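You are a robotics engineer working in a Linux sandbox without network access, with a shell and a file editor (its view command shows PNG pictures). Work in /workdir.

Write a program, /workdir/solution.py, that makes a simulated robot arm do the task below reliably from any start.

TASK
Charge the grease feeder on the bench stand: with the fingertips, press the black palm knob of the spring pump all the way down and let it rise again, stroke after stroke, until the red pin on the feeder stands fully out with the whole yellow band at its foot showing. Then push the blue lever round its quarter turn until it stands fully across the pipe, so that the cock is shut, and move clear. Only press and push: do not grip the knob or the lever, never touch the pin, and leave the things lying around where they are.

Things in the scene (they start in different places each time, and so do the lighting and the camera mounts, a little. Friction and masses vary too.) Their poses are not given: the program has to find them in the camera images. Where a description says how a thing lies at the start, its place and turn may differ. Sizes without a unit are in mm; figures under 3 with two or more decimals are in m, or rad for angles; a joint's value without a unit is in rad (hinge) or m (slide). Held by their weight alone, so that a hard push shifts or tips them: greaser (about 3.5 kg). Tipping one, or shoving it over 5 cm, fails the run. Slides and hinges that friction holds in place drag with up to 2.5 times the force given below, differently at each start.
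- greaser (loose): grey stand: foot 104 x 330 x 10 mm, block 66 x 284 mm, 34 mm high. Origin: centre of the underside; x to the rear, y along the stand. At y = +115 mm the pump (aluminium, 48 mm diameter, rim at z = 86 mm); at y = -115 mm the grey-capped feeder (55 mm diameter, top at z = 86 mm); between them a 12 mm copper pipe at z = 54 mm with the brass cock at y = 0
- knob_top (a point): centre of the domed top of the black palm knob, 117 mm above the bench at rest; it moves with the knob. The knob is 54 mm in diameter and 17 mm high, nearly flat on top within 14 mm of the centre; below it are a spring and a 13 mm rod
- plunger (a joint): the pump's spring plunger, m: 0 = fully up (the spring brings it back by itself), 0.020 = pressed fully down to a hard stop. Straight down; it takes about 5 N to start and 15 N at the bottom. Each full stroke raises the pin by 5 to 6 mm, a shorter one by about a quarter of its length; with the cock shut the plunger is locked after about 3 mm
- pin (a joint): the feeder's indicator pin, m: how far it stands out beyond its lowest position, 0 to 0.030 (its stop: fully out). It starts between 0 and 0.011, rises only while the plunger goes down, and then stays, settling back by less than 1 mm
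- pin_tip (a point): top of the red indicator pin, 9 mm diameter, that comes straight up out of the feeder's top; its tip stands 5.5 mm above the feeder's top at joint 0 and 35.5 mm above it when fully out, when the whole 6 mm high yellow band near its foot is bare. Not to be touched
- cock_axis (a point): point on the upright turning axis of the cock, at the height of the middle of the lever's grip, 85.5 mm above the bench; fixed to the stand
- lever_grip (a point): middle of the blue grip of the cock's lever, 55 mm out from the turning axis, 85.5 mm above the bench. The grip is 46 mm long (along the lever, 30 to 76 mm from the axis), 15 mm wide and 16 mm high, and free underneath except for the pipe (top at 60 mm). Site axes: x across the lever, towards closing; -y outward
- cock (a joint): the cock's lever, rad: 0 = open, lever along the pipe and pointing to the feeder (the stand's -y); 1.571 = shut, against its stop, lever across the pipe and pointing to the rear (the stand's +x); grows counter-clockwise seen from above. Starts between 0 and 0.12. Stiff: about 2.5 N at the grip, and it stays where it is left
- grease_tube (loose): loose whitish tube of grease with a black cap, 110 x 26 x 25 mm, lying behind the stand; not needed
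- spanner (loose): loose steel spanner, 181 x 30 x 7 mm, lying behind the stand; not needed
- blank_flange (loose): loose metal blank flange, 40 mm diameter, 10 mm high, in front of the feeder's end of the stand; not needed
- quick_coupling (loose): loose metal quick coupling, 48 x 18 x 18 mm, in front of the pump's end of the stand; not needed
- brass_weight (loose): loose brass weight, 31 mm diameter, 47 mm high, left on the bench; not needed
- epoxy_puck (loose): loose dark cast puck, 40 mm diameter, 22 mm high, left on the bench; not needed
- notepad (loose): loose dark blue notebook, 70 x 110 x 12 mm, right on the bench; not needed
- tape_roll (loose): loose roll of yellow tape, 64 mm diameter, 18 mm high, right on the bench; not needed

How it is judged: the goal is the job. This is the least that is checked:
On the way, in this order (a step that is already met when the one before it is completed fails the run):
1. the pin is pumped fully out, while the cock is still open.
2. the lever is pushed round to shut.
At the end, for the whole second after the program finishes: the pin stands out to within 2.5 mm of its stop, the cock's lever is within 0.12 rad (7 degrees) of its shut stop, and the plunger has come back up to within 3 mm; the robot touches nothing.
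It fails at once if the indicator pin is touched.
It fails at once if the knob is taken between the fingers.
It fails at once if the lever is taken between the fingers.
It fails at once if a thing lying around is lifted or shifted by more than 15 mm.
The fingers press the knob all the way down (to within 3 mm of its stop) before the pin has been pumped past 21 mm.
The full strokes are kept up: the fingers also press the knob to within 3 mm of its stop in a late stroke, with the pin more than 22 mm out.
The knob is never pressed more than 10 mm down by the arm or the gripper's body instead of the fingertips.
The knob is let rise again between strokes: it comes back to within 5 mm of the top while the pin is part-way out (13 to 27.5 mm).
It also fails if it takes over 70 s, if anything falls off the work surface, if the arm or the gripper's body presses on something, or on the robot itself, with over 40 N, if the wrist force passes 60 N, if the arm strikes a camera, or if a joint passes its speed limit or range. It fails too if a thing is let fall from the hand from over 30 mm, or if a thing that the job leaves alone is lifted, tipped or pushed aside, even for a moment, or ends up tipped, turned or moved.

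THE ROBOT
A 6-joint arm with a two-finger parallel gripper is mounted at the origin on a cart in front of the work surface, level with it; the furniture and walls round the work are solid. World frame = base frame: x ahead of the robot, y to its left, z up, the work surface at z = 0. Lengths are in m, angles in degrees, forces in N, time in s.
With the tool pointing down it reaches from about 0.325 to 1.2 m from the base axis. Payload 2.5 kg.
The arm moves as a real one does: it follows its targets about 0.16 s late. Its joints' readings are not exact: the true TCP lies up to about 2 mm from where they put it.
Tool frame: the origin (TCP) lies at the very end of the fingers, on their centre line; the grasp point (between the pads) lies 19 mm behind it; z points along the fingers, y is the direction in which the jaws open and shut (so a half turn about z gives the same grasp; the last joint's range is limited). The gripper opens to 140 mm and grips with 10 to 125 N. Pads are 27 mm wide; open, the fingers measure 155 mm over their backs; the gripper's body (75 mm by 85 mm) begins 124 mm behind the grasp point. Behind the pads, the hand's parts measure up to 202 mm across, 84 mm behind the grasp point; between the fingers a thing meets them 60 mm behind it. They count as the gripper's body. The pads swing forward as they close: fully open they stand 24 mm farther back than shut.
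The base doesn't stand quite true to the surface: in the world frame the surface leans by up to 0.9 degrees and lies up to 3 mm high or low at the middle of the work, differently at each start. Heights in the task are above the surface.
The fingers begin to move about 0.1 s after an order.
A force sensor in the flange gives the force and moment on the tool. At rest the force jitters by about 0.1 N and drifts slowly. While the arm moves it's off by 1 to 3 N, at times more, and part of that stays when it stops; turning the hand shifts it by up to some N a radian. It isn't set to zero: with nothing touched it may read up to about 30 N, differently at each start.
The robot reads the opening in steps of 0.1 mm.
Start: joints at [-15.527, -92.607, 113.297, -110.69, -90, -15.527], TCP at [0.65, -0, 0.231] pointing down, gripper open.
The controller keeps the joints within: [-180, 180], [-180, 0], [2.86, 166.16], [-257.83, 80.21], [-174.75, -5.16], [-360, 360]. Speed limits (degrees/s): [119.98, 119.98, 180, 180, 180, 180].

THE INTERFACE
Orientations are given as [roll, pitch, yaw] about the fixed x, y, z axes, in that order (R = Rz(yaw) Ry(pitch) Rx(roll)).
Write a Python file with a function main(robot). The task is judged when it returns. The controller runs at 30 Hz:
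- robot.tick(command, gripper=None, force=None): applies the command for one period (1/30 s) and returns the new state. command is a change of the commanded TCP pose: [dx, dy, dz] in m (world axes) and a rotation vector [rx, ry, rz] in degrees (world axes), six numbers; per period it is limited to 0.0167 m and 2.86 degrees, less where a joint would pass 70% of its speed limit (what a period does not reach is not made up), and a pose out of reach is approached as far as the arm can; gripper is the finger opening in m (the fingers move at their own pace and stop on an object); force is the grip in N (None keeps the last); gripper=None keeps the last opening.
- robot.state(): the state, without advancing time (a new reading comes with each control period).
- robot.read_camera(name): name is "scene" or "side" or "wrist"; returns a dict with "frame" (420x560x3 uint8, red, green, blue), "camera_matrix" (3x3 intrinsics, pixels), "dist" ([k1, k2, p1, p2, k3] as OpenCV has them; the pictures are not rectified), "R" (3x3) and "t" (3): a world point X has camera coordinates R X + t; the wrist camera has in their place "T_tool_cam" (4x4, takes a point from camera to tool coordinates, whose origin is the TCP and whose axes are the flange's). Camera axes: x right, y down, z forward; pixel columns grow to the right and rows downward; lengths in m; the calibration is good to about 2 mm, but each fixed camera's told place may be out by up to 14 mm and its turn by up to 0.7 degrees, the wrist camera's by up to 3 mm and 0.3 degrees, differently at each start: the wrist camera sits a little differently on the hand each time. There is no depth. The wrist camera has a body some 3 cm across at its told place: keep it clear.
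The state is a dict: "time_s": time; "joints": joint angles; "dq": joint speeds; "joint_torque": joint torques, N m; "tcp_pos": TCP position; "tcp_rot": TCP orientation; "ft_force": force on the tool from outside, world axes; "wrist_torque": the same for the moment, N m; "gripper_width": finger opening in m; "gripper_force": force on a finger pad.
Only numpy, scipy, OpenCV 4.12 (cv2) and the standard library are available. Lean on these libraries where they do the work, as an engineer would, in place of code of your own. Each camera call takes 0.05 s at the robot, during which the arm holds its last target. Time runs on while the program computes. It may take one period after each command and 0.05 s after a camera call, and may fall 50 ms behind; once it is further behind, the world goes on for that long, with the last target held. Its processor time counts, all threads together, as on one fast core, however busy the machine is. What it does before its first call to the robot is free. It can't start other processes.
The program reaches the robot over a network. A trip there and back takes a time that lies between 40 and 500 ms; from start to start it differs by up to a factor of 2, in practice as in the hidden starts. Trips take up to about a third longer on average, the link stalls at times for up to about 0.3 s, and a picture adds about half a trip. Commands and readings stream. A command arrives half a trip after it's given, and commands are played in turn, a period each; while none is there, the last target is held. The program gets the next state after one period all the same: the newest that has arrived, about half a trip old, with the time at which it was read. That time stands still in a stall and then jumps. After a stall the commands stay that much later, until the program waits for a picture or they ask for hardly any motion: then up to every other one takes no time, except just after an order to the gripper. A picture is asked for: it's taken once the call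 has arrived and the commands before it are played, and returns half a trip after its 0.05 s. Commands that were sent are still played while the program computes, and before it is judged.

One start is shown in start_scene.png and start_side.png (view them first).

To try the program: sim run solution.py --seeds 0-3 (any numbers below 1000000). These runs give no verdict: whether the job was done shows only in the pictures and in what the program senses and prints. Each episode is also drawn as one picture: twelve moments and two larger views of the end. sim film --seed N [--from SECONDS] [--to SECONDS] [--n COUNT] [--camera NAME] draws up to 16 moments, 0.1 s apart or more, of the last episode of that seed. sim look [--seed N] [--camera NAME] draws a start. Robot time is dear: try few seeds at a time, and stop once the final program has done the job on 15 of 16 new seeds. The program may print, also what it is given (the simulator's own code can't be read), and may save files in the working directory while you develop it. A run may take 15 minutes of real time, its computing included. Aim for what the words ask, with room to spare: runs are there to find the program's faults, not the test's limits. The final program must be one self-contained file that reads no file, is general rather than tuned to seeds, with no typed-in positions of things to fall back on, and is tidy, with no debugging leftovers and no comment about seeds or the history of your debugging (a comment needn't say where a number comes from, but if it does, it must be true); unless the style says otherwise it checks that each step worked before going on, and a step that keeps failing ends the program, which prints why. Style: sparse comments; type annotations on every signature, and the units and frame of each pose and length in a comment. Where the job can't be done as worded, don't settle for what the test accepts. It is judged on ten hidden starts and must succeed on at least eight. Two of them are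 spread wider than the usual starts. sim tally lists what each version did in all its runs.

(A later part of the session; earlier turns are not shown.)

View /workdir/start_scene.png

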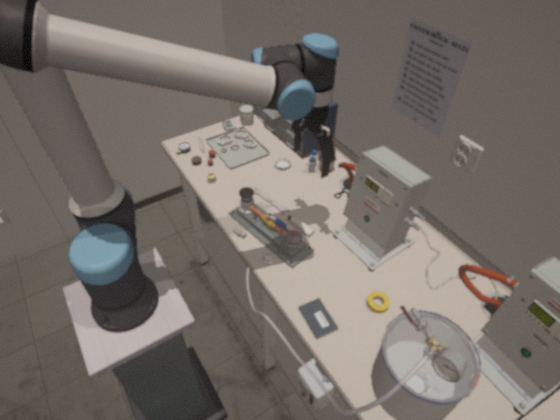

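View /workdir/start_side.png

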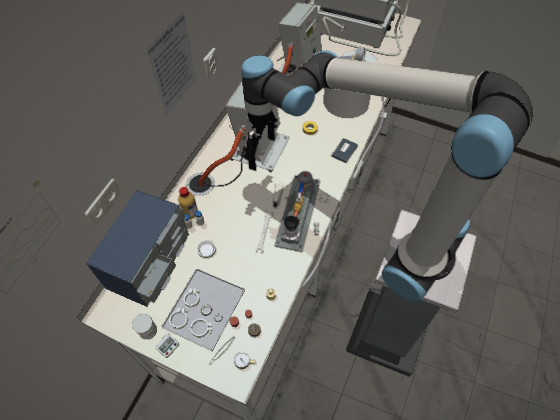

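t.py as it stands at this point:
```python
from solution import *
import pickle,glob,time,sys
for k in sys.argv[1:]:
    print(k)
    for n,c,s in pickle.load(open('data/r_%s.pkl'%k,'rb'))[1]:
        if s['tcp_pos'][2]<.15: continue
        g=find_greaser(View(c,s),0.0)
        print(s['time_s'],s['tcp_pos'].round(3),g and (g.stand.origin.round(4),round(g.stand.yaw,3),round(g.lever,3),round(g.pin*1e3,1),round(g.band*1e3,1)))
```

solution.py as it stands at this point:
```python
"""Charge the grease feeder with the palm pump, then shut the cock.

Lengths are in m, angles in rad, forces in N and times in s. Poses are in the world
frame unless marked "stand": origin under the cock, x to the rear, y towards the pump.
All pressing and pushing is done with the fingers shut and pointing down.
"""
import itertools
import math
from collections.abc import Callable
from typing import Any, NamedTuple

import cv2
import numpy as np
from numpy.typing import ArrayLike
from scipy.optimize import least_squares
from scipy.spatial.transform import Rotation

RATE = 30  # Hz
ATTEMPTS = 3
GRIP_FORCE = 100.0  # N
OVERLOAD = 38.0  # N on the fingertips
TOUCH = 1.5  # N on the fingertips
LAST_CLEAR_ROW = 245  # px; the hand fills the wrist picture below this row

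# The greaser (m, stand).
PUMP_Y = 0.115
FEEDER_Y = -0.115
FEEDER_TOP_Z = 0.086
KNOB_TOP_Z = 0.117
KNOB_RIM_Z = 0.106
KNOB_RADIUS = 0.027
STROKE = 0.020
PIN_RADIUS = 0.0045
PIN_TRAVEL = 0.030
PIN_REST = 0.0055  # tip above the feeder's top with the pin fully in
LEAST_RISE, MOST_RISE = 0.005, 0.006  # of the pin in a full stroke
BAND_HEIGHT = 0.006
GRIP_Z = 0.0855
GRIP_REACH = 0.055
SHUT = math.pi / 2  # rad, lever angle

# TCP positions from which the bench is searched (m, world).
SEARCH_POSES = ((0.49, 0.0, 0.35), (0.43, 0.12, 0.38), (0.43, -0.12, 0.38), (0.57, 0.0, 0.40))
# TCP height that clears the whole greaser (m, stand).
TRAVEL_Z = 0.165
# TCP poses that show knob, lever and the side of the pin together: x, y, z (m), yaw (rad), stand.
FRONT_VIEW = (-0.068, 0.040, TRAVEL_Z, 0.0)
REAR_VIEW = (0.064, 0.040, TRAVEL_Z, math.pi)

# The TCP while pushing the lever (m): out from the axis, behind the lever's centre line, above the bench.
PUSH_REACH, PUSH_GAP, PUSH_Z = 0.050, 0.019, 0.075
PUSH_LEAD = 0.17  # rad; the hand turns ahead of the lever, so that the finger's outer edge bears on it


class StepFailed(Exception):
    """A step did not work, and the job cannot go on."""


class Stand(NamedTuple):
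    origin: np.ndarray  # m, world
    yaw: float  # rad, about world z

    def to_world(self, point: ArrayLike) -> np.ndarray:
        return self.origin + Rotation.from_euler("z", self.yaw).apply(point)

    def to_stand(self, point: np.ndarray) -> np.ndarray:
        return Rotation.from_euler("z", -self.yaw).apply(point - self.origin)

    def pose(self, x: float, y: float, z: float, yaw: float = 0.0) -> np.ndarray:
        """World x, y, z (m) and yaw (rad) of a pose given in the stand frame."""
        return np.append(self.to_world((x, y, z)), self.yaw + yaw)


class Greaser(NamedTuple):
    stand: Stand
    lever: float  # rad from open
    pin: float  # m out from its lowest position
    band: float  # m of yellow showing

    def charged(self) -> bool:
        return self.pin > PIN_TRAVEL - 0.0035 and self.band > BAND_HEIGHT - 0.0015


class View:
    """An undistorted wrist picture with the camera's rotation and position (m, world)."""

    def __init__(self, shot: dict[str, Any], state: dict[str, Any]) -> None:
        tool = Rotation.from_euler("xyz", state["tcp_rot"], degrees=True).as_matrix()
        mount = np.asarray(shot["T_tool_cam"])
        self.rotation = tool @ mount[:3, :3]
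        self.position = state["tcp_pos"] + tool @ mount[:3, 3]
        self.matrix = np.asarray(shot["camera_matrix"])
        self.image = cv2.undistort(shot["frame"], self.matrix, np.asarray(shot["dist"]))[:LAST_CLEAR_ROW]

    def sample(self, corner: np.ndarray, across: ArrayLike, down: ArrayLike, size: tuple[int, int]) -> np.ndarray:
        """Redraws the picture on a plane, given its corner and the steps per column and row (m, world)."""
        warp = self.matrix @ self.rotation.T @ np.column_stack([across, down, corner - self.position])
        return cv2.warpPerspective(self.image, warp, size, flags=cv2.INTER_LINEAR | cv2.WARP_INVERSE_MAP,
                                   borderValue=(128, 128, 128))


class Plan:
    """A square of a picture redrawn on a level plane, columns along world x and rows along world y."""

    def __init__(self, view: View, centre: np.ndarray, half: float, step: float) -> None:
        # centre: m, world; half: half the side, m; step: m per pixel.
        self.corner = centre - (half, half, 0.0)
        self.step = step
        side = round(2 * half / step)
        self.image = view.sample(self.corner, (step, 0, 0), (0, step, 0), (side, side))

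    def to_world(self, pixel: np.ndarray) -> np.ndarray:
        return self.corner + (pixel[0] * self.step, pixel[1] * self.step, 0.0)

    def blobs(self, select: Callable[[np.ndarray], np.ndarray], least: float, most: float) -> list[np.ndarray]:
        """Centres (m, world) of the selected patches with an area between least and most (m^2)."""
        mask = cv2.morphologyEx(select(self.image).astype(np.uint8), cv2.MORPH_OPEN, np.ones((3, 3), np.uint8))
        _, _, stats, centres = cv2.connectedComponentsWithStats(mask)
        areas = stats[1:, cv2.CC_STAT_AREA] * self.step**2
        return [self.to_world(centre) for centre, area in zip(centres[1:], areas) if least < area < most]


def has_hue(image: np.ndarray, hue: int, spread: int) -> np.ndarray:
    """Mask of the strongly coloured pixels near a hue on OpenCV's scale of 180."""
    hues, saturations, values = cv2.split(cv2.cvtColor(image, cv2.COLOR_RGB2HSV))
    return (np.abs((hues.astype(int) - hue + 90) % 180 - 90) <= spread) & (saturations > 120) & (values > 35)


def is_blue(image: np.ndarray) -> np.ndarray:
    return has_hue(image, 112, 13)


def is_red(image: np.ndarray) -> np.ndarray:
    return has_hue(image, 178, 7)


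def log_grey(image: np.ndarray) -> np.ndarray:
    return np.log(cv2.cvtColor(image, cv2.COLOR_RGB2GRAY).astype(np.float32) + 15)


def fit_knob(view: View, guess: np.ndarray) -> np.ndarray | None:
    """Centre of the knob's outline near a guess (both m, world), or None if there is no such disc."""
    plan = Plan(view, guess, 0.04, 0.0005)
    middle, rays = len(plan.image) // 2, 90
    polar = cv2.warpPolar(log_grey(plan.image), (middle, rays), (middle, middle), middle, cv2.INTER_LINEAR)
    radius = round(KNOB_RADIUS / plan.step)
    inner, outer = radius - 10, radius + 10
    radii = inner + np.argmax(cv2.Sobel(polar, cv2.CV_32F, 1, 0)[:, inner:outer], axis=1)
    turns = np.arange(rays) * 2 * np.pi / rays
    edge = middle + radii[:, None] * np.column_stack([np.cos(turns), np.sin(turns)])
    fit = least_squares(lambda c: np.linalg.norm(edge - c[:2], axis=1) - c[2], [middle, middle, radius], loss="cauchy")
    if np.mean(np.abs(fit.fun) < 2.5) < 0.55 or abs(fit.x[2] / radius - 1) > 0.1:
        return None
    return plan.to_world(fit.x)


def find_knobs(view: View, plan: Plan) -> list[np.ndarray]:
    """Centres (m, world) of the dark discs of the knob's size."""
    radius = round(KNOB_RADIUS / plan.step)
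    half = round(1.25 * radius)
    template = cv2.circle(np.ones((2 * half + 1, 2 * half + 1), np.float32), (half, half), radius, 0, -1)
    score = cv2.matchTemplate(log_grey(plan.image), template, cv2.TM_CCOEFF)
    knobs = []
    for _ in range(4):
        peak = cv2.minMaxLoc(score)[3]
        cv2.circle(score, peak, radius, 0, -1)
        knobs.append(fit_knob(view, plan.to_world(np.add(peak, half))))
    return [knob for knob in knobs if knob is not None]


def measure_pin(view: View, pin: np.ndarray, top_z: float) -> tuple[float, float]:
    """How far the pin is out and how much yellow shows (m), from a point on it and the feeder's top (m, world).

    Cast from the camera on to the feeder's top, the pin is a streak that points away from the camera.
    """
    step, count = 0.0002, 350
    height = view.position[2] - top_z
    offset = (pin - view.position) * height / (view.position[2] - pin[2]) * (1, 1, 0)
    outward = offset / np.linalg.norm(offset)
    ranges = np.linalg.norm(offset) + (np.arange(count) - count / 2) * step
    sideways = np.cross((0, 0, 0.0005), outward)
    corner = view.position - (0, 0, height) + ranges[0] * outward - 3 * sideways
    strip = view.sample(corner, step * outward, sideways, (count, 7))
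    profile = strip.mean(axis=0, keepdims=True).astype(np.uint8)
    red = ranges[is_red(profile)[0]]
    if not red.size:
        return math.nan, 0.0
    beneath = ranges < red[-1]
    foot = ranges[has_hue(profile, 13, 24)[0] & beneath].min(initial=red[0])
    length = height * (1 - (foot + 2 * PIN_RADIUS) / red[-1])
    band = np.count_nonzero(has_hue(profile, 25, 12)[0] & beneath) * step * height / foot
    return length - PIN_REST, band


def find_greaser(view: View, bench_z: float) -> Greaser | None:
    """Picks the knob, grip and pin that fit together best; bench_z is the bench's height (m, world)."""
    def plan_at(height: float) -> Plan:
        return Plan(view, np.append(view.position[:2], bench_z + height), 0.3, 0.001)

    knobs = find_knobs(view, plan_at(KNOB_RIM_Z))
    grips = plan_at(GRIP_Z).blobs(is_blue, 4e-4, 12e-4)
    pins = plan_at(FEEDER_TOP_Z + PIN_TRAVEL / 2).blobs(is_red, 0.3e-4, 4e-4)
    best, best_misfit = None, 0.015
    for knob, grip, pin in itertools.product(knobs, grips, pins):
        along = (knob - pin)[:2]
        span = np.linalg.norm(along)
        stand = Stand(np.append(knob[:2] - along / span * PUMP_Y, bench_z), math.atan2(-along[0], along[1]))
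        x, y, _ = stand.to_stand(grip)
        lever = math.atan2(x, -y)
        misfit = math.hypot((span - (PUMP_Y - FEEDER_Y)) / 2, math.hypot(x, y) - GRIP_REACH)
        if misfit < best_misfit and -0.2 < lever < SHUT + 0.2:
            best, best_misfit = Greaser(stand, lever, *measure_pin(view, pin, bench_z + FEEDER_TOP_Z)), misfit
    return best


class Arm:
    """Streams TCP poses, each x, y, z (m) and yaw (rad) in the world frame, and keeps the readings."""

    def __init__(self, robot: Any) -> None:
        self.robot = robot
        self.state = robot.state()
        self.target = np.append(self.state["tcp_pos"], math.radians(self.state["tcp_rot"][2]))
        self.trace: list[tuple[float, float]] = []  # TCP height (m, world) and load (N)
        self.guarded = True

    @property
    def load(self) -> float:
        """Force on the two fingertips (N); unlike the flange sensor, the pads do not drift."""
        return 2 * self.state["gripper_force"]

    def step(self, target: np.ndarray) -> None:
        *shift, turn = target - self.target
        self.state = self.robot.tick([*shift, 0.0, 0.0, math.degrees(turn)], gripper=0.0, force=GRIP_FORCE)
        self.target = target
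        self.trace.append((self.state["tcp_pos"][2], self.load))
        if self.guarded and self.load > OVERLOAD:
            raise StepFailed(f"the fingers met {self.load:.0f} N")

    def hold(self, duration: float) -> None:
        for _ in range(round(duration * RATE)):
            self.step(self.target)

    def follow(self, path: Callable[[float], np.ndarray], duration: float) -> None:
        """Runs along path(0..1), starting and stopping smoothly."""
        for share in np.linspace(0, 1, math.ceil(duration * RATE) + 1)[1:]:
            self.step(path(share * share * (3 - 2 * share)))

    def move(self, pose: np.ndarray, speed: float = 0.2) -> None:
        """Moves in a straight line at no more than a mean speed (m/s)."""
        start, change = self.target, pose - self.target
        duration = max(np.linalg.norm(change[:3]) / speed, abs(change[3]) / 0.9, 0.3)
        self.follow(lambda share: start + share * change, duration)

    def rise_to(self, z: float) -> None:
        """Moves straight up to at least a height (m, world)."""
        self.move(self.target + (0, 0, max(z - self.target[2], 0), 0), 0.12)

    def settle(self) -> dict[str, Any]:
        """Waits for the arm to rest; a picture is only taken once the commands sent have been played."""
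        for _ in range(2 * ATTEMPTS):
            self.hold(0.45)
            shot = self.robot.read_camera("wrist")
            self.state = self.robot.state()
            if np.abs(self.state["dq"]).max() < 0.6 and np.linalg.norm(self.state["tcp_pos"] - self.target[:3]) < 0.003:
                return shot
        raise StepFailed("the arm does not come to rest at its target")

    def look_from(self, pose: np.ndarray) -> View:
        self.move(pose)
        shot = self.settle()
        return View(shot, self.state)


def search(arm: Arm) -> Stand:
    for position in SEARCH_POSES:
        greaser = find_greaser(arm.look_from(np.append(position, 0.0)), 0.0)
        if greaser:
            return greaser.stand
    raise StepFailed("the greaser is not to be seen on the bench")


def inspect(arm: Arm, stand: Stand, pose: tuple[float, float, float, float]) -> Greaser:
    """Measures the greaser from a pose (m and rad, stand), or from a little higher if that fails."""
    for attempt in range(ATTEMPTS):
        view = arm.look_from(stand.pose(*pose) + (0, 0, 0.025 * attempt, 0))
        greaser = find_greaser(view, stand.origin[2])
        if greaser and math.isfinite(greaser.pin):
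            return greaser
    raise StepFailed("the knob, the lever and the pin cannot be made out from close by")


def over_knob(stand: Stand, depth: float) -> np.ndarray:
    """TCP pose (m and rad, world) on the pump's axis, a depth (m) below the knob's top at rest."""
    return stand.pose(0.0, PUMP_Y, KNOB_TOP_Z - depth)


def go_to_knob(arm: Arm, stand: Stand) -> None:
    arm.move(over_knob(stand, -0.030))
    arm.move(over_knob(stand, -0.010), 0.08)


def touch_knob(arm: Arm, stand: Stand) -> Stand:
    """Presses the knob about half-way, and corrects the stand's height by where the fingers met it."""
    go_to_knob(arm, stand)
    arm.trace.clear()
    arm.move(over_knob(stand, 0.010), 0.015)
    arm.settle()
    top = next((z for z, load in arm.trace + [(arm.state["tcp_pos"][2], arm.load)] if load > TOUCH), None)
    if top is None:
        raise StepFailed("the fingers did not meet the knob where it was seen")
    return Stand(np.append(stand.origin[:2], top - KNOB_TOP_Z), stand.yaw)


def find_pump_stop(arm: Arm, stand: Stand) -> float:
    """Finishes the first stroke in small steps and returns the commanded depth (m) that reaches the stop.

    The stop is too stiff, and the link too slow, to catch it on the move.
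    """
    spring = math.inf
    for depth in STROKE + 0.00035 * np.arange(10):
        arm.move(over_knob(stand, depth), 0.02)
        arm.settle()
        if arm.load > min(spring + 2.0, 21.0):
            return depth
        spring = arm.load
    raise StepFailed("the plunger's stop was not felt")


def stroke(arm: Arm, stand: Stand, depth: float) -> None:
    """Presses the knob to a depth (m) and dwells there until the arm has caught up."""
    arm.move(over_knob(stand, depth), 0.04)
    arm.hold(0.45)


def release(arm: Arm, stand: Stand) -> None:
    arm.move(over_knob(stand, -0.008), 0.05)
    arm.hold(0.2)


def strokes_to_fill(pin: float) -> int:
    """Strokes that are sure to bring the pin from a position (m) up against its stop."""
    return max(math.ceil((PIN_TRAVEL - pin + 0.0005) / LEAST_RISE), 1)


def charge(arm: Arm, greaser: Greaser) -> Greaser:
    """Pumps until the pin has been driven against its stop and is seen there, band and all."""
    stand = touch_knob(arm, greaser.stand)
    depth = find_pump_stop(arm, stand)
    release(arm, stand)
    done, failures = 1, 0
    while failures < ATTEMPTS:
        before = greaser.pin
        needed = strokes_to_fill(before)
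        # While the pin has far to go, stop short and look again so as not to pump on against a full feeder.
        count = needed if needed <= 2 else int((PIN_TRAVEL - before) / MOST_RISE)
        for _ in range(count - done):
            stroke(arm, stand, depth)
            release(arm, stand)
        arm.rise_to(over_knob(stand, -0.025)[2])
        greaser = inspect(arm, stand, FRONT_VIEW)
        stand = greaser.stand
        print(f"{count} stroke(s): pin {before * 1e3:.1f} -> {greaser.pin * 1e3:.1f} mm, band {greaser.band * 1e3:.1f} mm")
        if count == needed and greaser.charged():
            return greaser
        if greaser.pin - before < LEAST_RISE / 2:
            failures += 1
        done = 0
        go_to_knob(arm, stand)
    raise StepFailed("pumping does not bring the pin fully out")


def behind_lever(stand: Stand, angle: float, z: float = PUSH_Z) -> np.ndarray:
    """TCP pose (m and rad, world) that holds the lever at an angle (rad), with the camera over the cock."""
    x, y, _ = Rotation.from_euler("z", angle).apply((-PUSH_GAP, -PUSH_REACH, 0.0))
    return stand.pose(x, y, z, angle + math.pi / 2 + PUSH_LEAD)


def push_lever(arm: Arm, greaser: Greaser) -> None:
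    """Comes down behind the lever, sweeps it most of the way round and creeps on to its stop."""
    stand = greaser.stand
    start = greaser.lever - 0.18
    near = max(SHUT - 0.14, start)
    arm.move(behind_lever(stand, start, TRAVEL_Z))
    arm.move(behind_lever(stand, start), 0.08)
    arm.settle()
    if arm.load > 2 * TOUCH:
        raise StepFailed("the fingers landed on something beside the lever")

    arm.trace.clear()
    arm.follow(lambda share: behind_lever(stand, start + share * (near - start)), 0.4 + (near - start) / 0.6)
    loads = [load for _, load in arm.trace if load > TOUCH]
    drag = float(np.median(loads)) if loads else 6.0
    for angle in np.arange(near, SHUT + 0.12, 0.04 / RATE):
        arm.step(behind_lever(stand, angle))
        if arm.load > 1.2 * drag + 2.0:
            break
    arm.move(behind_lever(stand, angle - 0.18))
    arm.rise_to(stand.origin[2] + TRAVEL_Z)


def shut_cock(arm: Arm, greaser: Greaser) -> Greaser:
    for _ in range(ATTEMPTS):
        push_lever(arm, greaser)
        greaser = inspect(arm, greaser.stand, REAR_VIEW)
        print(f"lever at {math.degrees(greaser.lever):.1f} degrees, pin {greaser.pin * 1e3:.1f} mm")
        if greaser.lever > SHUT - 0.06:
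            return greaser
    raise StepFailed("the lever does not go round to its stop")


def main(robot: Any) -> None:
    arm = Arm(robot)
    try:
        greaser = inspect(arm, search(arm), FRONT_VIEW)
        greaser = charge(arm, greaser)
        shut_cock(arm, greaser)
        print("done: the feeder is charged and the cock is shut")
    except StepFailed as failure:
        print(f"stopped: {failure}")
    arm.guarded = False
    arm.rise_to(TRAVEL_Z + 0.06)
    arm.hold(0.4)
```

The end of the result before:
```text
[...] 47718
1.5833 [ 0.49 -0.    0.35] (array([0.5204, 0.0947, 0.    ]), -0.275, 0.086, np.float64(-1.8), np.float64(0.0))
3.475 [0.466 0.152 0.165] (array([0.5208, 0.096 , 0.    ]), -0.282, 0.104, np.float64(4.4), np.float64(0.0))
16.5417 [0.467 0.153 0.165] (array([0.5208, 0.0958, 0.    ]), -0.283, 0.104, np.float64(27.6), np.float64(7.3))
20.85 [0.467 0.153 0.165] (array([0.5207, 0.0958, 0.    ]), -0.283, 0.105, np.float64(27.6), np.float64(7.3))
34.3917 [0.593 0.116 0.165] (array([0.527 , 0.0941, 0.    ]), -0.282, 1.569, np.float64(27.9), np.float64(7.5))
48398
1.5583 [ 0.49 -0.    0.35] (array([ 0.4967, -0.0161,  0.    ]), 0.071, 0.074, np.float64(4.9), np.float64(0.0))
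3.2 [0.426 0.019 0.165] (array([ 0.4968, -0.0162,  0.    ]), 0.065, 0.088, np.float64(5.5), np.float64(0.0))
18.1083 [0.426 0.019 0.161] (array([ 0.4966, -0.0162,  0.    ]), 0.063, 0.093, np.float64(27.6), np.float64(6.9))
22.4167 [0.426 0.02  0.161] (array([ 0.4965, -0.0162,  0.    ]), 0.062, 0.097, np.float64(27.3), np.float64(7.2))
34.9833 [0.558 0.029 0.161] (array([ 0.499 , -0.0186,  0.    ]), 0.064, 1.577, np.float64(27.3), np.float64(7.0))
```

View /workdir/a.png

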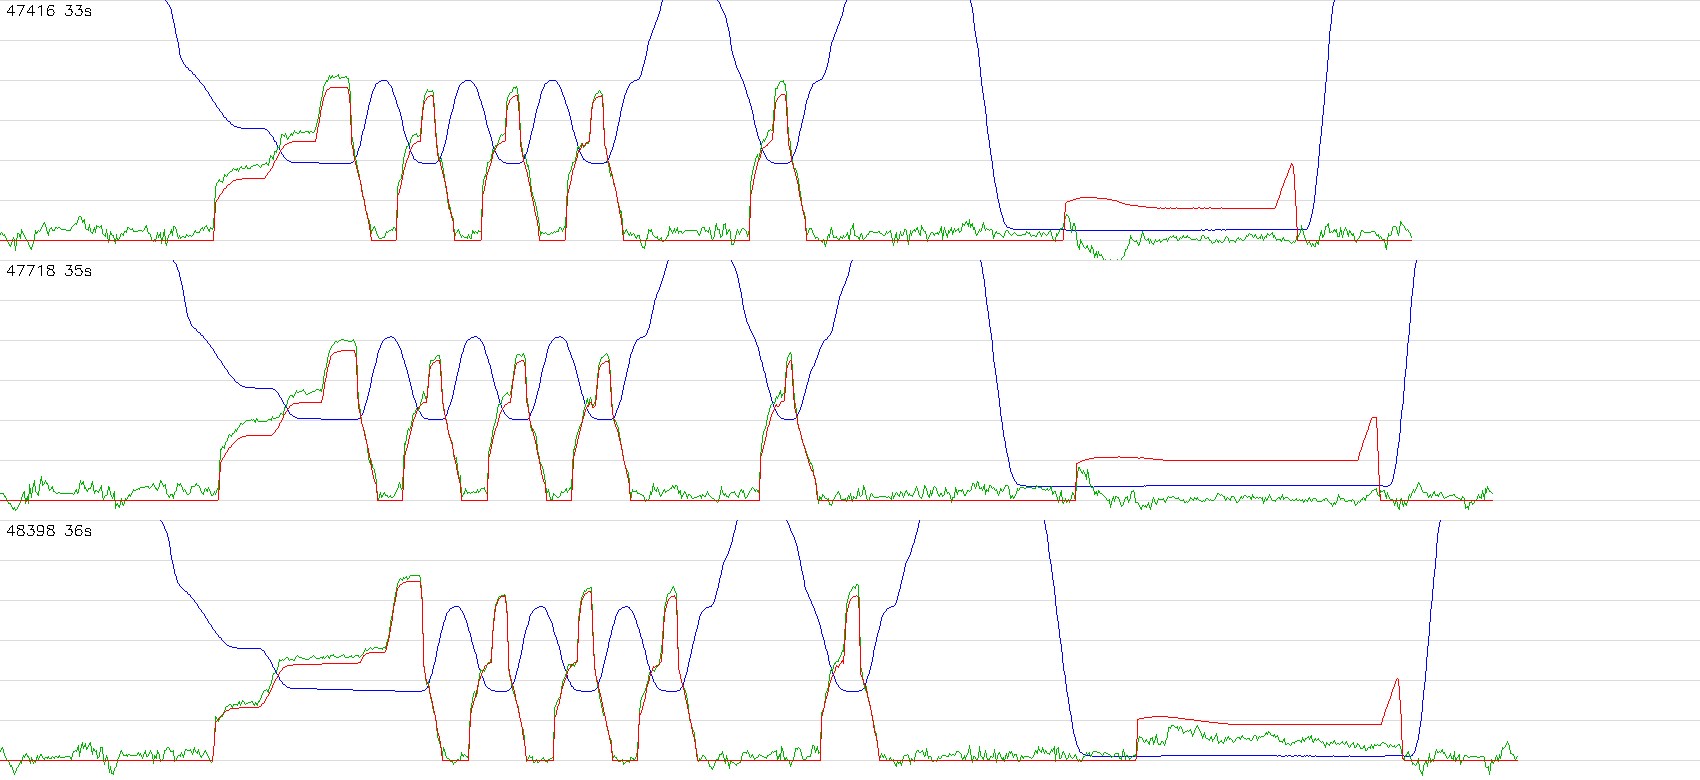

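```bash
cd /workdir; python3 - <<'E'
s=open('solution.py').read()
def rep(a,b):
    global s
    assert s.count(a)==1,a
    s=s.replace(a,b)
i=s.index('def touch_knob'); j=s.index('def find_pump_stop')
s=s[:i]+'''def touch_knob(arm: Arm, stand: Stand) -> Stand:
    """Lowers the fingers on to the knob, and corrects the stand's height by where they met it."""
    go_to_knob(arm, stand)
    for depth in np.arange(-HOVER, 0.018, 0.006 / RATE):
        arm.step(over_knob(stand, depth))
        if arm.load > TOUCH:
            # The last free reading can only err upwards, even if a stall has swallowed the touch itself.
            top = next(z for z, load in reversed(arm.trace) if load <= TOUCH)
            return Stand(np.append(stand.origin[:2], top - KNOB_TOP_Z), stand.yaw)
    raise StepFailed("the fingers did not meet the knob where it was seen")


'''+s[j:]
rep("arm.move(over_knob(stand, -0.010), 0.08)","arm.move(over_knob(stand, -HOVER), 0.08)")
rep("STROKE + 0.00035 * np.arange(10)","STROKE + 0.00035 * np.arange(1, 15)")
rep("TRAVEL_Z = 0.165\n","TRAVEL_Z = 0.165\n# TCP height over the knob's top between strokes (m).\nHOVER = 0.011\n")
rep("arm.move(over_knob(stand, -0.008), 0.05)","arm.move(over_knob(stand, -HOVER), 0.05)")
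rep("below this row\n","below this row\nPIN_UNDER_READ = 0.002  # m; the pin looks about this much shorter than it is\n")
rep("return length - PIN_REST, band","return length + PIN_UNDER_READ - PIN_REST, band")
rep("self.pin > PIN_TRAVEL - 0.0035","self.pin > PIN_TRAVEL - 0.0025")
rep("- pin + 0.0005) / LEAST_RISE","- pin + 0.002) / LEAST_RISE")
rep("(0.49, 0.0, 0.35)","(0.475, 0.0, 0.35)")
rep('''    def to_world(self, point: ArrayLike) -> np.ndarray:
''','''    def to_world(self, point: ArrayLike) -> np.ndarray:
        """Stand frame to world frame (m)."""
''')
rep('''    def to_stand(self, point: np.ndarray) -> np.ndarray:
''','''    def to_stand(self, point: np.ndarray) -> np.ndarray:
        """World frame to stand frame (m)."""
''')
rep('''    def to_world(self, pixel: np.ndarray) -> np.ndarray:
''','''    def to_world(self, pixel: np.ndarray) -> np.ndarray:
        """Column and row to a point (m, world)."""
''')
rep('''        shut_cock(arm, greaser)
''','''        if not shut_cock(arm, greaser).charged():
            raise StepFailed("the cock is shut, but the pin no longer looks fully out")
''')
open('solution.py','w').write(s)
E
cat solution.py rec.py > run.py; sim run run.py --seeds 100-105 | tee out.txt
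```

```text
seed 100: ran (38.77 s, 0.05 s of it while the program computed)
  peaks (forces smoothed over 0.04 s; joint_speed as a share of its limit): {'wrist_N': 18.29, 'joint_speed': 0.46}
  printed:
    4 stroke(s): pin 5.2 -> 29.0 mm, band 8.1 mm
    1 stroke(s): pin 29.0 -> 28.9 mm, band 7.6 mm
    stopped: the knob, the lever and the pin cannot be made out from close by
    key 91912
seed 101: ran (36.17 s)
  peaks (forces smoothed over 0.04 s; joint_speed as a share of its limit): {'wrist_N': 21.82, 'joint_speed': 0.45}
  printed:
    3 stroke(s): pin 9.4 -> 29.4 mm, band 7.7 mm
    1 stroke(s): pin 29.4 -> 29.5 mm, band 7.6 mm
    lever at 88.4 degrees, pin 29.7 mm
    done: the feeder is charged and the cock is shut
    key 30953
seed 102: ran (38.43 s, 0.11 s of it while the program computed)
  peaks (forces smoothed over 0.04 s; joint_speed as a share of its limit): {'wrist_N': 22.02, 'joint_speed': 0.46}
  printed:
    4 stroke(s): pin 2.2 -> 28.5 mm, band 8.3 mm
    1 stroke(s): pin 28.5 -> 29.4 mm, band 7.4 mm
    lever at 90.7 degrees, pin 29.3 mm
    done: the feeder is charged and the cock is shut
    key 64179
seed 103: ran (39.99 s, 0.05 s of it while the program computed)
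  peaks (forces smoothed over 0.04 s; joint_speed as a share of its limit): {'wrist_N': 25.33, 'joint_speed': 0.43}
  printed:
    4 stroke(s): pin 5.6 -> 28.3 mm, band 7.7 mm
    1 stroke(s): pin 28.3 -> 28.4 mm, band 7.7 mm
    lever at 88.4 degrees, pin 28.0 mm
    done: the feeder is charged and the cock is shut
    key 60231
seed 104: ran (34.79 s)
  peaks (forces smoothed over 0.04 s; joint_speed as a share of its limit): {'wrist_N': 17.37, 'joint_speed': 0.47}
  printed:
    3 stroke(s): pin 8.2 -> 27.8 mm, band 7.3 mm
    1 stroke(s): pin 27.8 -> 29.1 mm, band 7.3 mm
    lever at 88.5 degrees, pin 30.0 mm
    done: the feeder is charged and the cock is shut
    key 92966
seed 105: ran (37.33 s, 0.12 s of it while the program computed)
  peaks (forces smoothed over 0.04 s; joint_speed as a share of its limit): {'wrist_N': 20.17, 'joint_speed': 0.47}
  printed:
    3 stroke(s): pin 6.8 -> 26.7 mm, band 6.4 mm
    2 stroke(s): pin 26.7 -> 29.3 mm, band 7.7 mm
    lever at 88.8 degrees, pin 29.7 mm
    done: the feeder is charged and the cock is shut
    key 72303
seed 100 drawn, picture: /workdir/pics/film_12_100.png
seed 101 drawn, picture: /workdir/pics/film_12_101.png
seed 102 drawn, picture: /workdir/pics/film_12_102.png
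seed 103 drawn, picture: /workdir/pics/film_12_103.png
seed 104 drawn, picture: /workdir/pics/film_12_104.png
seed 105 drawn, picture: /workdir/pics/film_12_105.png
6 run
```

```bash
cd /workdir; python3 t.py 91912; python3 - <<'E'
import pickle,cv2,numpy as np
log,sh=pickle.load(open('data/r_91912.pkl','rb'))
ims=[c['frame'][...,::-1] for n,c,s in sh]
top=np.hstack(ims[-3:])
cr=[]
for k in '91912 30953 64179 60231 92966 72303'.split():
    log,sh=pickle.load(open('data/r_%s.pkl'%k,'rb'))
    v=[c['frame'][...,::-1] for n,c,s in sh if .15<s['tcp_pos'][2]<.18]
    cr.append(np.vstack([cv2.resize(f[95:150,450:520],None,fx=4,fy=4,interpolation=0) for f in v[:3]]))
cv2.imwrite('a.png',np.vstack([top,np.hstack(cr)]))
E
```

View /workdir/a.png

```text
91912
1.6333 [0.475 0.    0.35 ] (array([ 0.536 , -0.0361,  0.    ]), -0.318, 0.064, np.float64(97.6), np.float64(3.5))
3.2 [0.484 0.023 0.165] (array([ 0.5369, -0.0351,  0.    ]), -0.318, 0.062, np.float64(5.2), np.float64(0.0))
17.55 [0.485 0.024 0.163] (array([ 0.5368, -0.0352,  0.    ]), -0.317, 0.062, np.float64(28.7), np.float64(8.1))
21.9333 [0.485 0.025 0.163] (array([ 0.5369, -0.0353,  0.    ]), -0.317, 0.061, np.float64(28.6), np.float64(7.6))
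34.9583 [ 0.61  -0.017  0.163] None
35.8417 [ 0.61  -0.017  0.188] None
36.725 [ 0.61  -0.017  0.213] None
```

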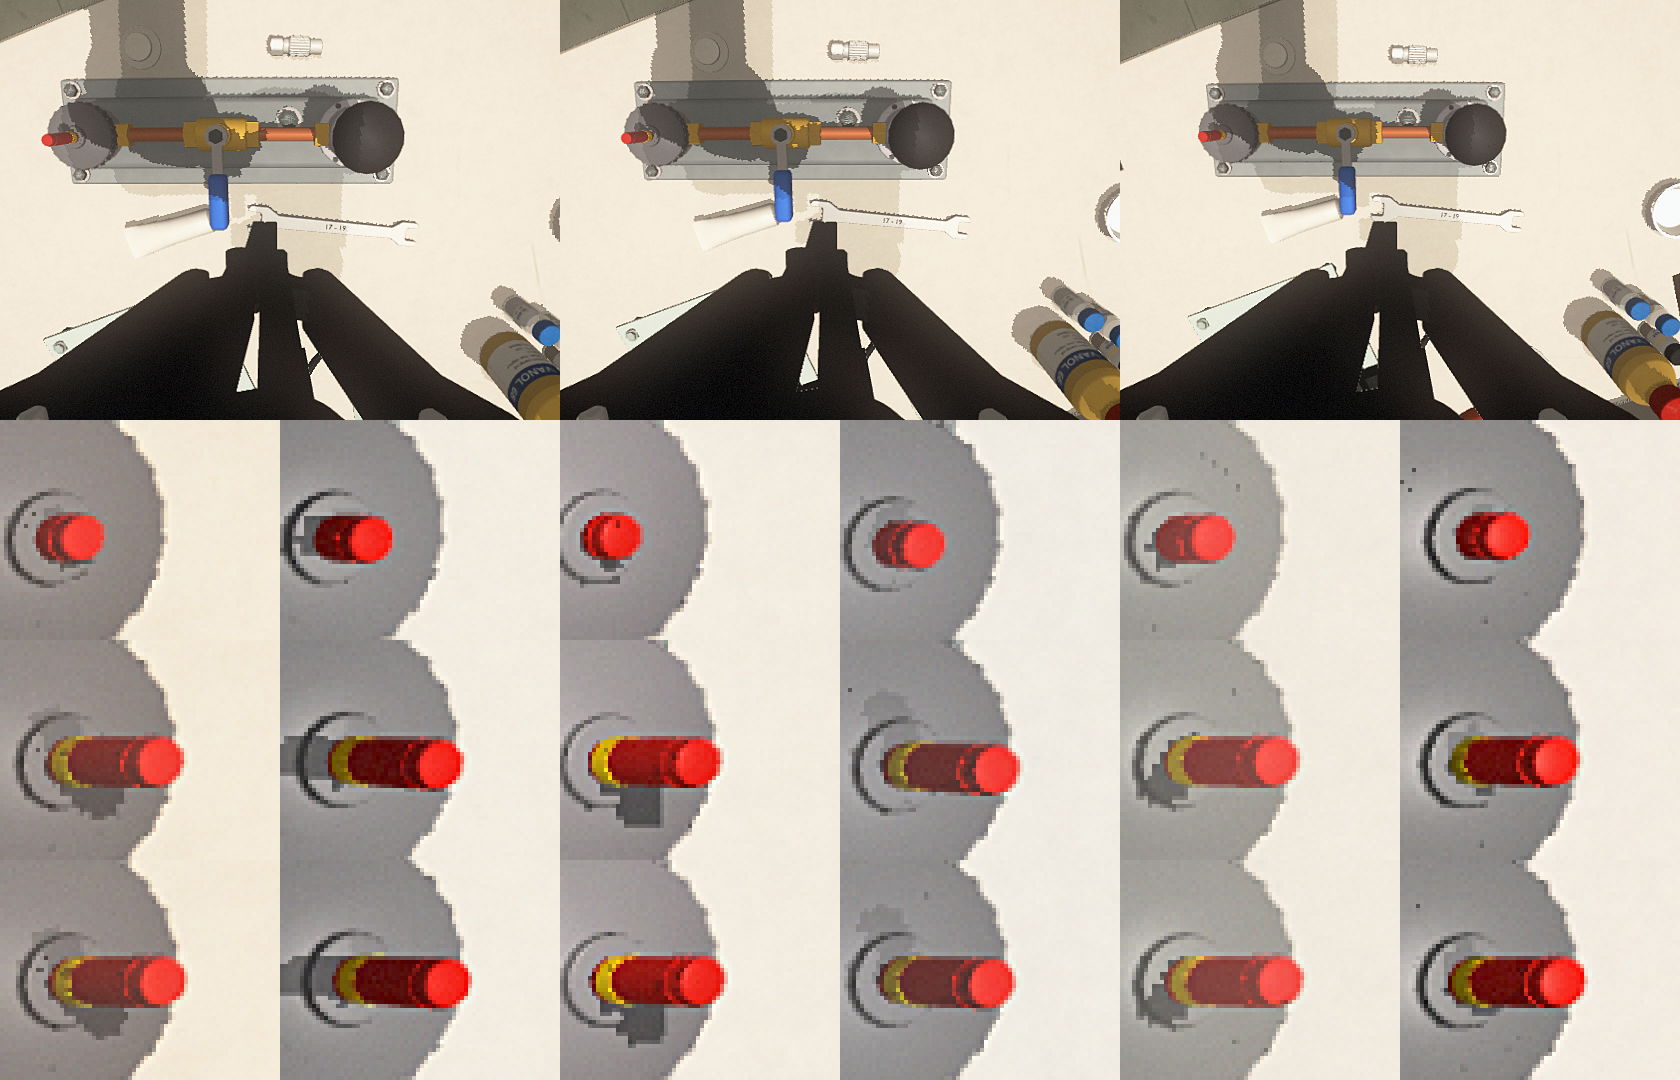

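```bash
cd /workdir; python3 - <<'E'
import pickle
from solution import *
log,sh=pickle.load(open('data/r_91912.pkl','rb'))
v=View(sh[-3][1],sh[-3][2])
P=lambda h: Plan(v,np.append(v.position[:2],h),.3,.001)
print(find_knobs(v,P(.104)),P(.085).blobs(is_blue,1e-4,1),P(.1).blobs(is_red,0,1))
p=P(.104); radius=27; half=34
template = cv2.circle(np.ones((2 * half + 1, 2 * half + 1), np.float32), (half, half), radius, 0, -1)
score = cv2.matchTemplate(log_grey(p.image), template, cv2.TM_CCOEFF)
im=p.image.copy()
for i in range(4):
    _,m,_,peak=cv2.minMaxLoc(score); cv2.circle(score,peak,radius,0,-1); print(peak,m); cv2.circle(im,tuple(np.add(peak,half)),27,(0,255,0))
cv2.imwrite('a.png',cv2.resize(im[...,::-1],None,fx=2,fy=2))
E
```

View /workdir/a.png

```text
[array([0.57772585, 0.07107331, 0.104     ]), array([ 0.50920594, -0.1306898 ,  0.104     ])] [array([ 0.60035939, -0.05870549,  0.085     ])] [array([ 0.50456517, -0.15277577,  0.1       ])]
(298, 322) 941.2093505859375
(230, 121) 512.3759155273438
(276, 306) 410.5984802246094
(222, 147) 321.4069519042969
```

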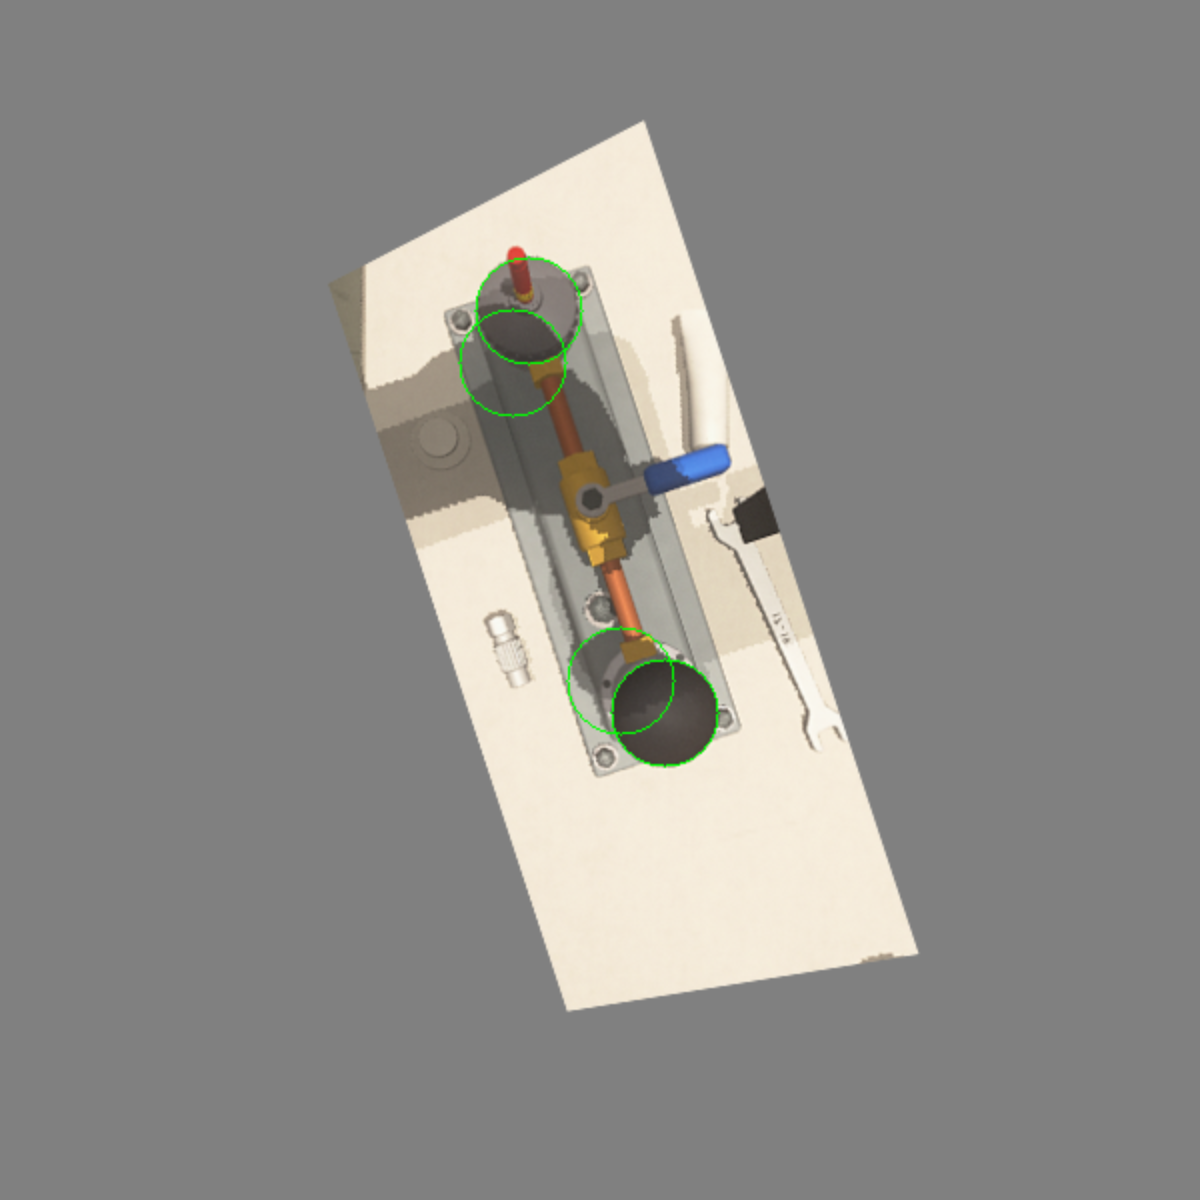

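```bash
cd /workdir; python3 - <<'E'
s=open('solution.py').read()
def rep(a,b):
    global s
    assert s.count(a)==1,a
    s=s.replace(a,b)
rep("(saturations > 120) & (values > 35)","(saturations > 75) & (values > 35)")
rep('''    red = ranges[is_red(profile)[0]]
    if not red.size:
        return math.nan, 0.0
    beneath = ranges < red[-1]
    foot = ranges[has_hue(profile, 13, 24)[0] & beneath].min(initial=red[0])
    length = height * (1 - (foot + 2 * PIN_RADIUS) / red[-1])
    band = np.count_nonzero(has_hue(profile, 25, 12)[0] & beneath) * step * height / foot
''','''    runs, _ = ndimage.label(ndimage.binary_closing(has_hue(profile, 13, 24)[0], iterations=5))
    streak = (runs > 0) & (runs == runs[count // 2])
    red = ranges[streak & is_red(profile)[0]]
    if not red.size:
        return math.nan, 0.0
    foot, tip = ranges[streak][0], red[-1]
    length = height * (1 - (foot + 2 * PIN_RADIUS) / tip)
    band = np.count_nonzero(streak & (ranges < tip) & has_hue(profile, 25, 12)[0]) * step * height / foot
''')
rep("from scipy.optimize","from scipy import ndimage\nfrom scipy.optimize")
rep('''        self.image = cv2.undistort(shot["frame"], self.matrix, np.asarray(shot["dist"]))[:LAST_CLEAR_ROW]
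''','''        self.image = cv2.undistort(shot["frame"], self.matrix, np.asarray(shot["dist"]))[:LAST_CLEAR_ROW]
''')
open('solution.py','w').write(s)
E
cat > stress.py <<'E'
from solution import *
import pickle,glob
def aug(f,m):
    f=f.astype(np.float32)
    if m=='haze': f=f*.85+.15*cv2.GaussianBlur(f,(0,0),40)
    if m=='dim': f=f*.55+np.random.randn(*f.shape)*3
    if m=='blue': f=f*(.85,.95,1.08)
    if m=='warm': f=f*(1.08,.97,.82)
    if m=='blur': f=cv2.GaussianBlur(f,(0,0),1.2)
    return f.clip(0,255).astype(np.uint8)
M=['none','haze','dim','blue','warm','blur']
for fn in sorted(glob.glob('data/r_*')):
    if '60742' in fn: continue
    for n,c,s in pickle.load(open(fn,'rb'))[1]:
        if s['tcp_pos'][2]<.15: continue
        out=[];g0=None
        for m in M:
            g=find_greaser(View({**c,'frame':aug(c['frame'],m)},s),min(s['tcp_pos'][2]-.165,0))
            g0=g0 or g
            out.append('      --NONE--       ' if not g else '%3.1f %5.1f %5.1f %4.1f '%(np.linalg.norm(g.stand.origin-g0.stand.origin)*1e3,np.degrees(g.lever),g.pin*1e3,g.band*1e3))
        print(fn[7:12],'%.2f'%s['tcp_pos'][2],'|'.join(out))
E
python3 stress.py
```

```text
30953 0.35 0.0   4.6  10.7  0.0 |0.1   4.5   9.7  0.0 |0.0   4.6   9.7  0.0 |0.1   4.4   8.7  0.0 |0.0   4.6  12.8  0.0 |0.0   4.7  13.7  0.0 
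30953 0.17 0.0   5.2  10.5  0.0 |0.0   5.1   9.8  0.0 |0.0   5.1  10.5  0.0 |0.0   5.3   9.8  0.0 |0.0   5.1  11.0  0.0 |0.1   5.3  11.3  0.0 
30953 0.16 0.0   5.3  29.7  7.7 |0.1   5.3  29.7  7.7 |0.1   5.3  30.1  7.7 |0.0   5.4  29.4  7.7 |0.0   5.2  29.8  7.3 |0.1   5.4  31.1  9.4 
30953 0.16 0.0   5.2  30.1  7.6 |0.0   5.2  29.8  7.6 |0.0   5.2  30.5  7.6 |0.0   5.3  29.8  8.0 |0.0   5.1  30.9  7.2 |0.1   5.4  31.1  8.9 
30953 0.16 0.0  88.3  31.2  7.4 |0.0  88.3  30.6  7.4 |0.0  88.3  30.9  7.0 |0.0  88.4  30.3  7.7 |0.0  88.4  31.0  7.0 |0.1  88.3  31.5  8.1 
47416 0.35 0.0   3.7  10.9  0.0 |0.1   3.8   7.3  0.0 |0.1   3.7   7.3  0.0 |0.1   3.9   1.9  0.0 |0.1   3.8 265.0 915.4 |0.1   3.9  12.6  0.0 
47416 0.17 0.0   3.0   6.6  0.0 |0.1   3.0   6.2  0.0 |0.1   2.9   6.6  0.0 |0.0   3.1   5.5  0.0 |0.0   3.0  57.7 68.5 |0.0   3.0   7.4  0.0 
47416 0.16 0.0   2.9  30.2  6.4 |0.0   2.9  29.9  6.4 |0.1   2.7  30.2  6.9 |0.0   3.0  29.8  6.9 |0.3   3.3  73.4 68.5 |0.1   2.9  30.6  7.3 
47416 0.16 0.0   2.9  30.4  6.8 |0.1   2.9  30.1  6.8 |0.0   2.9  30.1  6.8 |0.0   2.9  29.7  6.8 |0.1   2.8  60.6 47.8 |0.1   2.9  30.5  7.7 
47416 0.16 0.0  88.9  31.0  6.8 |0.0  88.8  30.7  7.2 |0.1  88.8  31.0  7.2 |0.0  88.8  30.4  7.2 |0.0  88.8  53.8 32.9 |0.1  88.7  31.6  7.9 
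47718 0.35 0.0   4.9   5.1  0.0 |0.0   4.8   2.6  0.0 |0.0   4.9   2.6  0.0 |0.0   4.9   1.4  0.0 |0.0   4.9   8.8  4.3 |0.2   5.1  12.3  0.0 
47718 0.17 0.0   6.0   7.2  0.0 |0.0   6.0   7.2  0.0 |0.0   6.0   7.6  0.0 |0.0   6.1   6.8  0.0 |0.0   5.8  59.5 56.2 |0.1   6.1   8.7  0.0 
47718 0.16 0.0   6.0  30.7  7.3 |0.0   6.0  30.3  7.3 |0.0   6.0  30.7  7.8 |0.0   6.1  30.3  8.2 |0.0   6.0  62.0 33.0 |0.1   6.2  31.4  9.5 
47718 0.16 0.0   6.1  30.7  7.3 |0.0   6.0  30.3  7.3 |0.0   6.0  30.3  7.3 |0.0   6.2  30.0  7.8 |0.0   6.0  61.7 33.5 |0.0   6.2  31.3  9.1 
47718 0.16 0.0  89.7  30.8  7.9 |0.1  89.7  30.5  7.6 |0.1  89.7  30.8  7.6 |0.1  89.7  30.5  8.3 |0.0  89.7  55.6 36.1 |0.0  89.7  31.7  9.1 
48398 0.35 0.0   4.3  10.3  0.0 |0.1   4.2   8.9  0.0 |0.0   4.2   9.6  0.0 |0.0   4.3   8.3  0.0 |0.0   4.3  11.0  0.8 |0.1   4.6  10.3  0.0 
48398 0.17 0.0   5.3   8.7  0.0 |0.1   5.2   8.3  0.0 |0.0   5.3   8.7  0.0 |0.0   5.4   8.3  0.0 |0.0   5.1   9.1  0.0 |0.0   5.5   9.0  0.0 
48398 0.16 0.0   5.3  30.9  7.3 |0.0   5.3  30.6  7.3 |0.0   5.3  31.0  7.3 |0.0   5.4  30.6  7.7 |0.0   5.3  31.4  6.9 |0.1   5.5  31.6  8.6 
48398 0.16 0.0   5.3  30.4  7.3 |0.0   5.3  30.4  7.7 |0.0   5.3  30.7  7.7 |0.0   5.4  30.4  8.1 |0.0   5.3  30.8  7.3 |0.1   5.5  31.4  9.0 
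48398 0.16 0.0  88.6  30.8  7.0 |0.0  88.6  30.5  7.0 |0.0  88.6  30.8  7.0 |0.0  88.6  29.9  7.3 |0.0  88.7  31.4  7.4 |0.1  88.7  31.3  8.1 
60231 0.35 0.0   0.8   6.7  0.0 |0.0   0.7   5.8  0.0 |0.0   0.8   6.7  0.0 |0.1   0.7   4.9  0.0 |0.0   0.7   8.6  0.0 |0.1   0.8   5.8  0.0 
60231 0.17 0.0   1.9   7.1  0.0 |0.0   1.9   6.4  0.0 |0.1   1.8   7.1  0.0 |0.0   1.9   6.7  0.0 |0.0   1.8   8.3  0.0 |0.0   1.8   7.1  0.0 
60231 0.16 0.0   2.1  29.8  8.1 |0.0   2.1  29.5  8.1 |0.0   2.0  30.2  7.7 |0.0   2.1  28.8  8.1 |0.0   2.1  30.3  8.2 |0.0   2.0  30.1  9.0 
60231 0.16 0.0   2.0  29.7  7.3 |0.0   2.0  29.4  8.2 |0.0   2.0  30.0  7.3 |0.0   2.0  29.0  8.2 |0.1   1.9  30.5  7.4 |0.0   2.1  29.7  8.6 
60231 0.16 0.0   2.1  29.8  8.1 |0.0   2.0  29.4  8.1 |0.0   2.0  29.8  8.1 |0.0   2.1  28.8  8.1 |0.0   2.0  30.6  7.7 |0.1   2.0  29.8  9.4 
60231 0.16 0.0  89.2  29.5  7.9 |0.0  88.9  29.2  8.3 |0.0  89.1  29.6  8.3 |0.0  89.2  28.6  8.3 |0.3  88.4  30.3  8.3 |0.0  89.0  29.8  9.4 
64179 0.35 0.0   0.6   1.3  0.0 |0.1   0.8   1.3  0.0 |0.0   0.6   2.3  0.0 |0.0   0.6   0.4  0.0 |0.0   0.6   4.2  0.0 |0.0   0.5   6.1  0.0 
64179 0.17 0.0   0.9   3.4  0.0 |0.0   0.9   2.6  0.0 |0.0   0.9   3.4  0.0 |0.1   0.9   2.6  0.0 |0.1   0.7   4.2  0.0 |0.1   0.7   3.8  0.0 
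64179 0.16 0.0   0.9  29.9  7.9 |0.0   0.9  29.5  7.9 |0.0   0.9  29.5  7.9 |0.0   1.0  29.2  8.3 |0.0   0.8  29.6  7.5 |0.1   0.9  30.2 10.1 
64179 0.16 0.0   0.9  30.1  7.4 |0.0   0.8  29.7  7.4 |0.0   0.8  30.1  7.9 |0.0   0.9  29.8  7.9 |0.0   0.8  30.2  7.5 |0.0   0.9  30.8  9.6 
64179 0.16 0.0  90.7  30.3  8.3 |0.0  90.7  30.0  8.3 |0.0  90.7  30.0  7.9 |0.0  90.6  29.7  8.3 |0.0  90.7  30.6  8.0 |0.1  90.5  30.8  9.8 
72303 0.35 0.0   0.9   5.3  0.0 |0.2   0.8   3.8  0.0 |0.1   1.0   3.8  0.0 |0.0   0.9   0.9  0.0 |0.0   0.8   8.2  1.7 |0.1   1.1  11.0  0.0 
72303 0.17 0.0   1.4   8.3  0.0 |0.1   1.3   8.0  0.0 |0.0   1.4   8.0  0.0 |0.1   1.3   7.2  0.0 |0.0   1.3   9.1  0.4 |0.1   1.3   8.7  0.0 
72303 0.17 0.0   1.2  28.1  6.8 |0.0   1.3  27.4  6.4 |0.1   1.1  28.1  6.8 |0.0   1.2  27.4  6.8 |0.0   1.4  28.1  7.7 |0.1   1.2  28.4  6.8 
72303 0.17 0.0   1.2  30.4  7.7 |0.0   1.2  30.3  7.7 |0.0   1.2  30.7  7.2 |0.0   1.2  30.3  8.1 |0.1   1.3  31.1  7.3 |0.1   1.3  31.3  9.4 
72303 0.17 0.0  88.1  31.0  8.0 |0.1  88.1  30.7  8.0 |0.0  88.1  31.0  8.0 |0.0  87.9  30.7  8.4 |0.0  87.9  31.0  7.6 |0.1  88.1  31.5  9.1 
91912 0.35 0.0   3.7   6.8  0.0 |0.0   3.7   5.5  0.0 |0.0   3.7   6.8  0.0 |0.0   3.9   4.3  0.0 |0.0   3.6  94.9 110.4 |0.0   3.8   8.1  0.0 
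91912 0.17 0.0   3.6   6.4  0.0 |0.0   3.6   6.0  0.0 |0.0   3.6   6.4  0.0 |0.0   3.7   5.6  0.0 |0.0   3.6  56.6 59.0 |0.0   3.6   6.7  0.0 
91912 0.16 0.0   3.6  29.8  8.1 |0.0   3.7  29.7  8.1 |0.0   3.6  29.7  7.7 |0.0   3.7  29.4  8.1 |0.2   3.4  60.5 49.6 |0.1   3.5  29.7  9.8 
91912 0.16 0.0   3.6  30.0  7.7 |0.0   3.5  29.7  7.7 |0.1   3.5  29.7  7.7 |0.0   3.7  29.3  8.1 |0.1   3.4  60.1 47.5 |0.1   3.5  30.0  8.5 
91912 0.16 0.0  89.0  30.1  7.0 |0.1  88.3  29.8  7.0 |0.4  88.7  30.1  7.0 |0.0  88.9  29.8  7.4 |      --NONE--       |0.0  88.7  30.4  8.1 
91912 0.19 0.0  89.7  29.8  7.6 |0.2  89.0  29.5  7.2 |0.1  89.6  29.8  7.2 |0.0  89.7  29.1  8.0 |      --NONE--       |0.0  89.4  30.1  9.2 
91912 0.21 0.0  89.7  29.4  8.2 |0.2  89.2  29.0  8.6 |0.1  89.6  29.4  8.2 |0.0  89.7  28.6  8.6 |      --NONE--       |0.1  89.5  30.1 10.3 
92966 0.35 0.0   0.2   5.5  0.0 |0.1   0.0   4.2  0.0 |0.0   0.2   4.2  0.0 |0.0   0.2   1.6  0.0 |0.1   0.1   8.1  4.5 |0.1   0.2   5.4  0.0 
92966 0.17 0.0   0.6  10.1  0.0 |0.0   0.6   9.7  0.0 |0.0   0.6  10.1  0.0 |0.0   0.6   9.0  0.0 |0.0   0.6  10.2  0.0 |0.0   0.6  10.5  0.0 
92966 0.16 0.0   0.6  29.2  7.7 |0.0   0.6  28.8  8.1 |0.0   0.5  29.2  7.7 |0.0   0.6  28.2  7.7 |0.1   0.5  30.0  8.2 |0.1   0.5  29.5  8.6 
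92966 0.16 0.0   0.5  30.4  7.3 |0.0   0.6  30.1  7.3 |0.1   0.7  30.5  7.3 |0.0   0.6  29.4  7.3 |0.1   0.5  30.9  7.3 |0.1   0.5  30.8  8.6 
92966 0.16 0.0  89.2  31.2  7.8 |0.0  89.1  30.9  7.4 |0.0  89.2  31.2  7.8 |0.0  89.2  30.3  8.1 |0.0  88.7  31.6  7.4 |0.1  88.9  31.5  9.2
```

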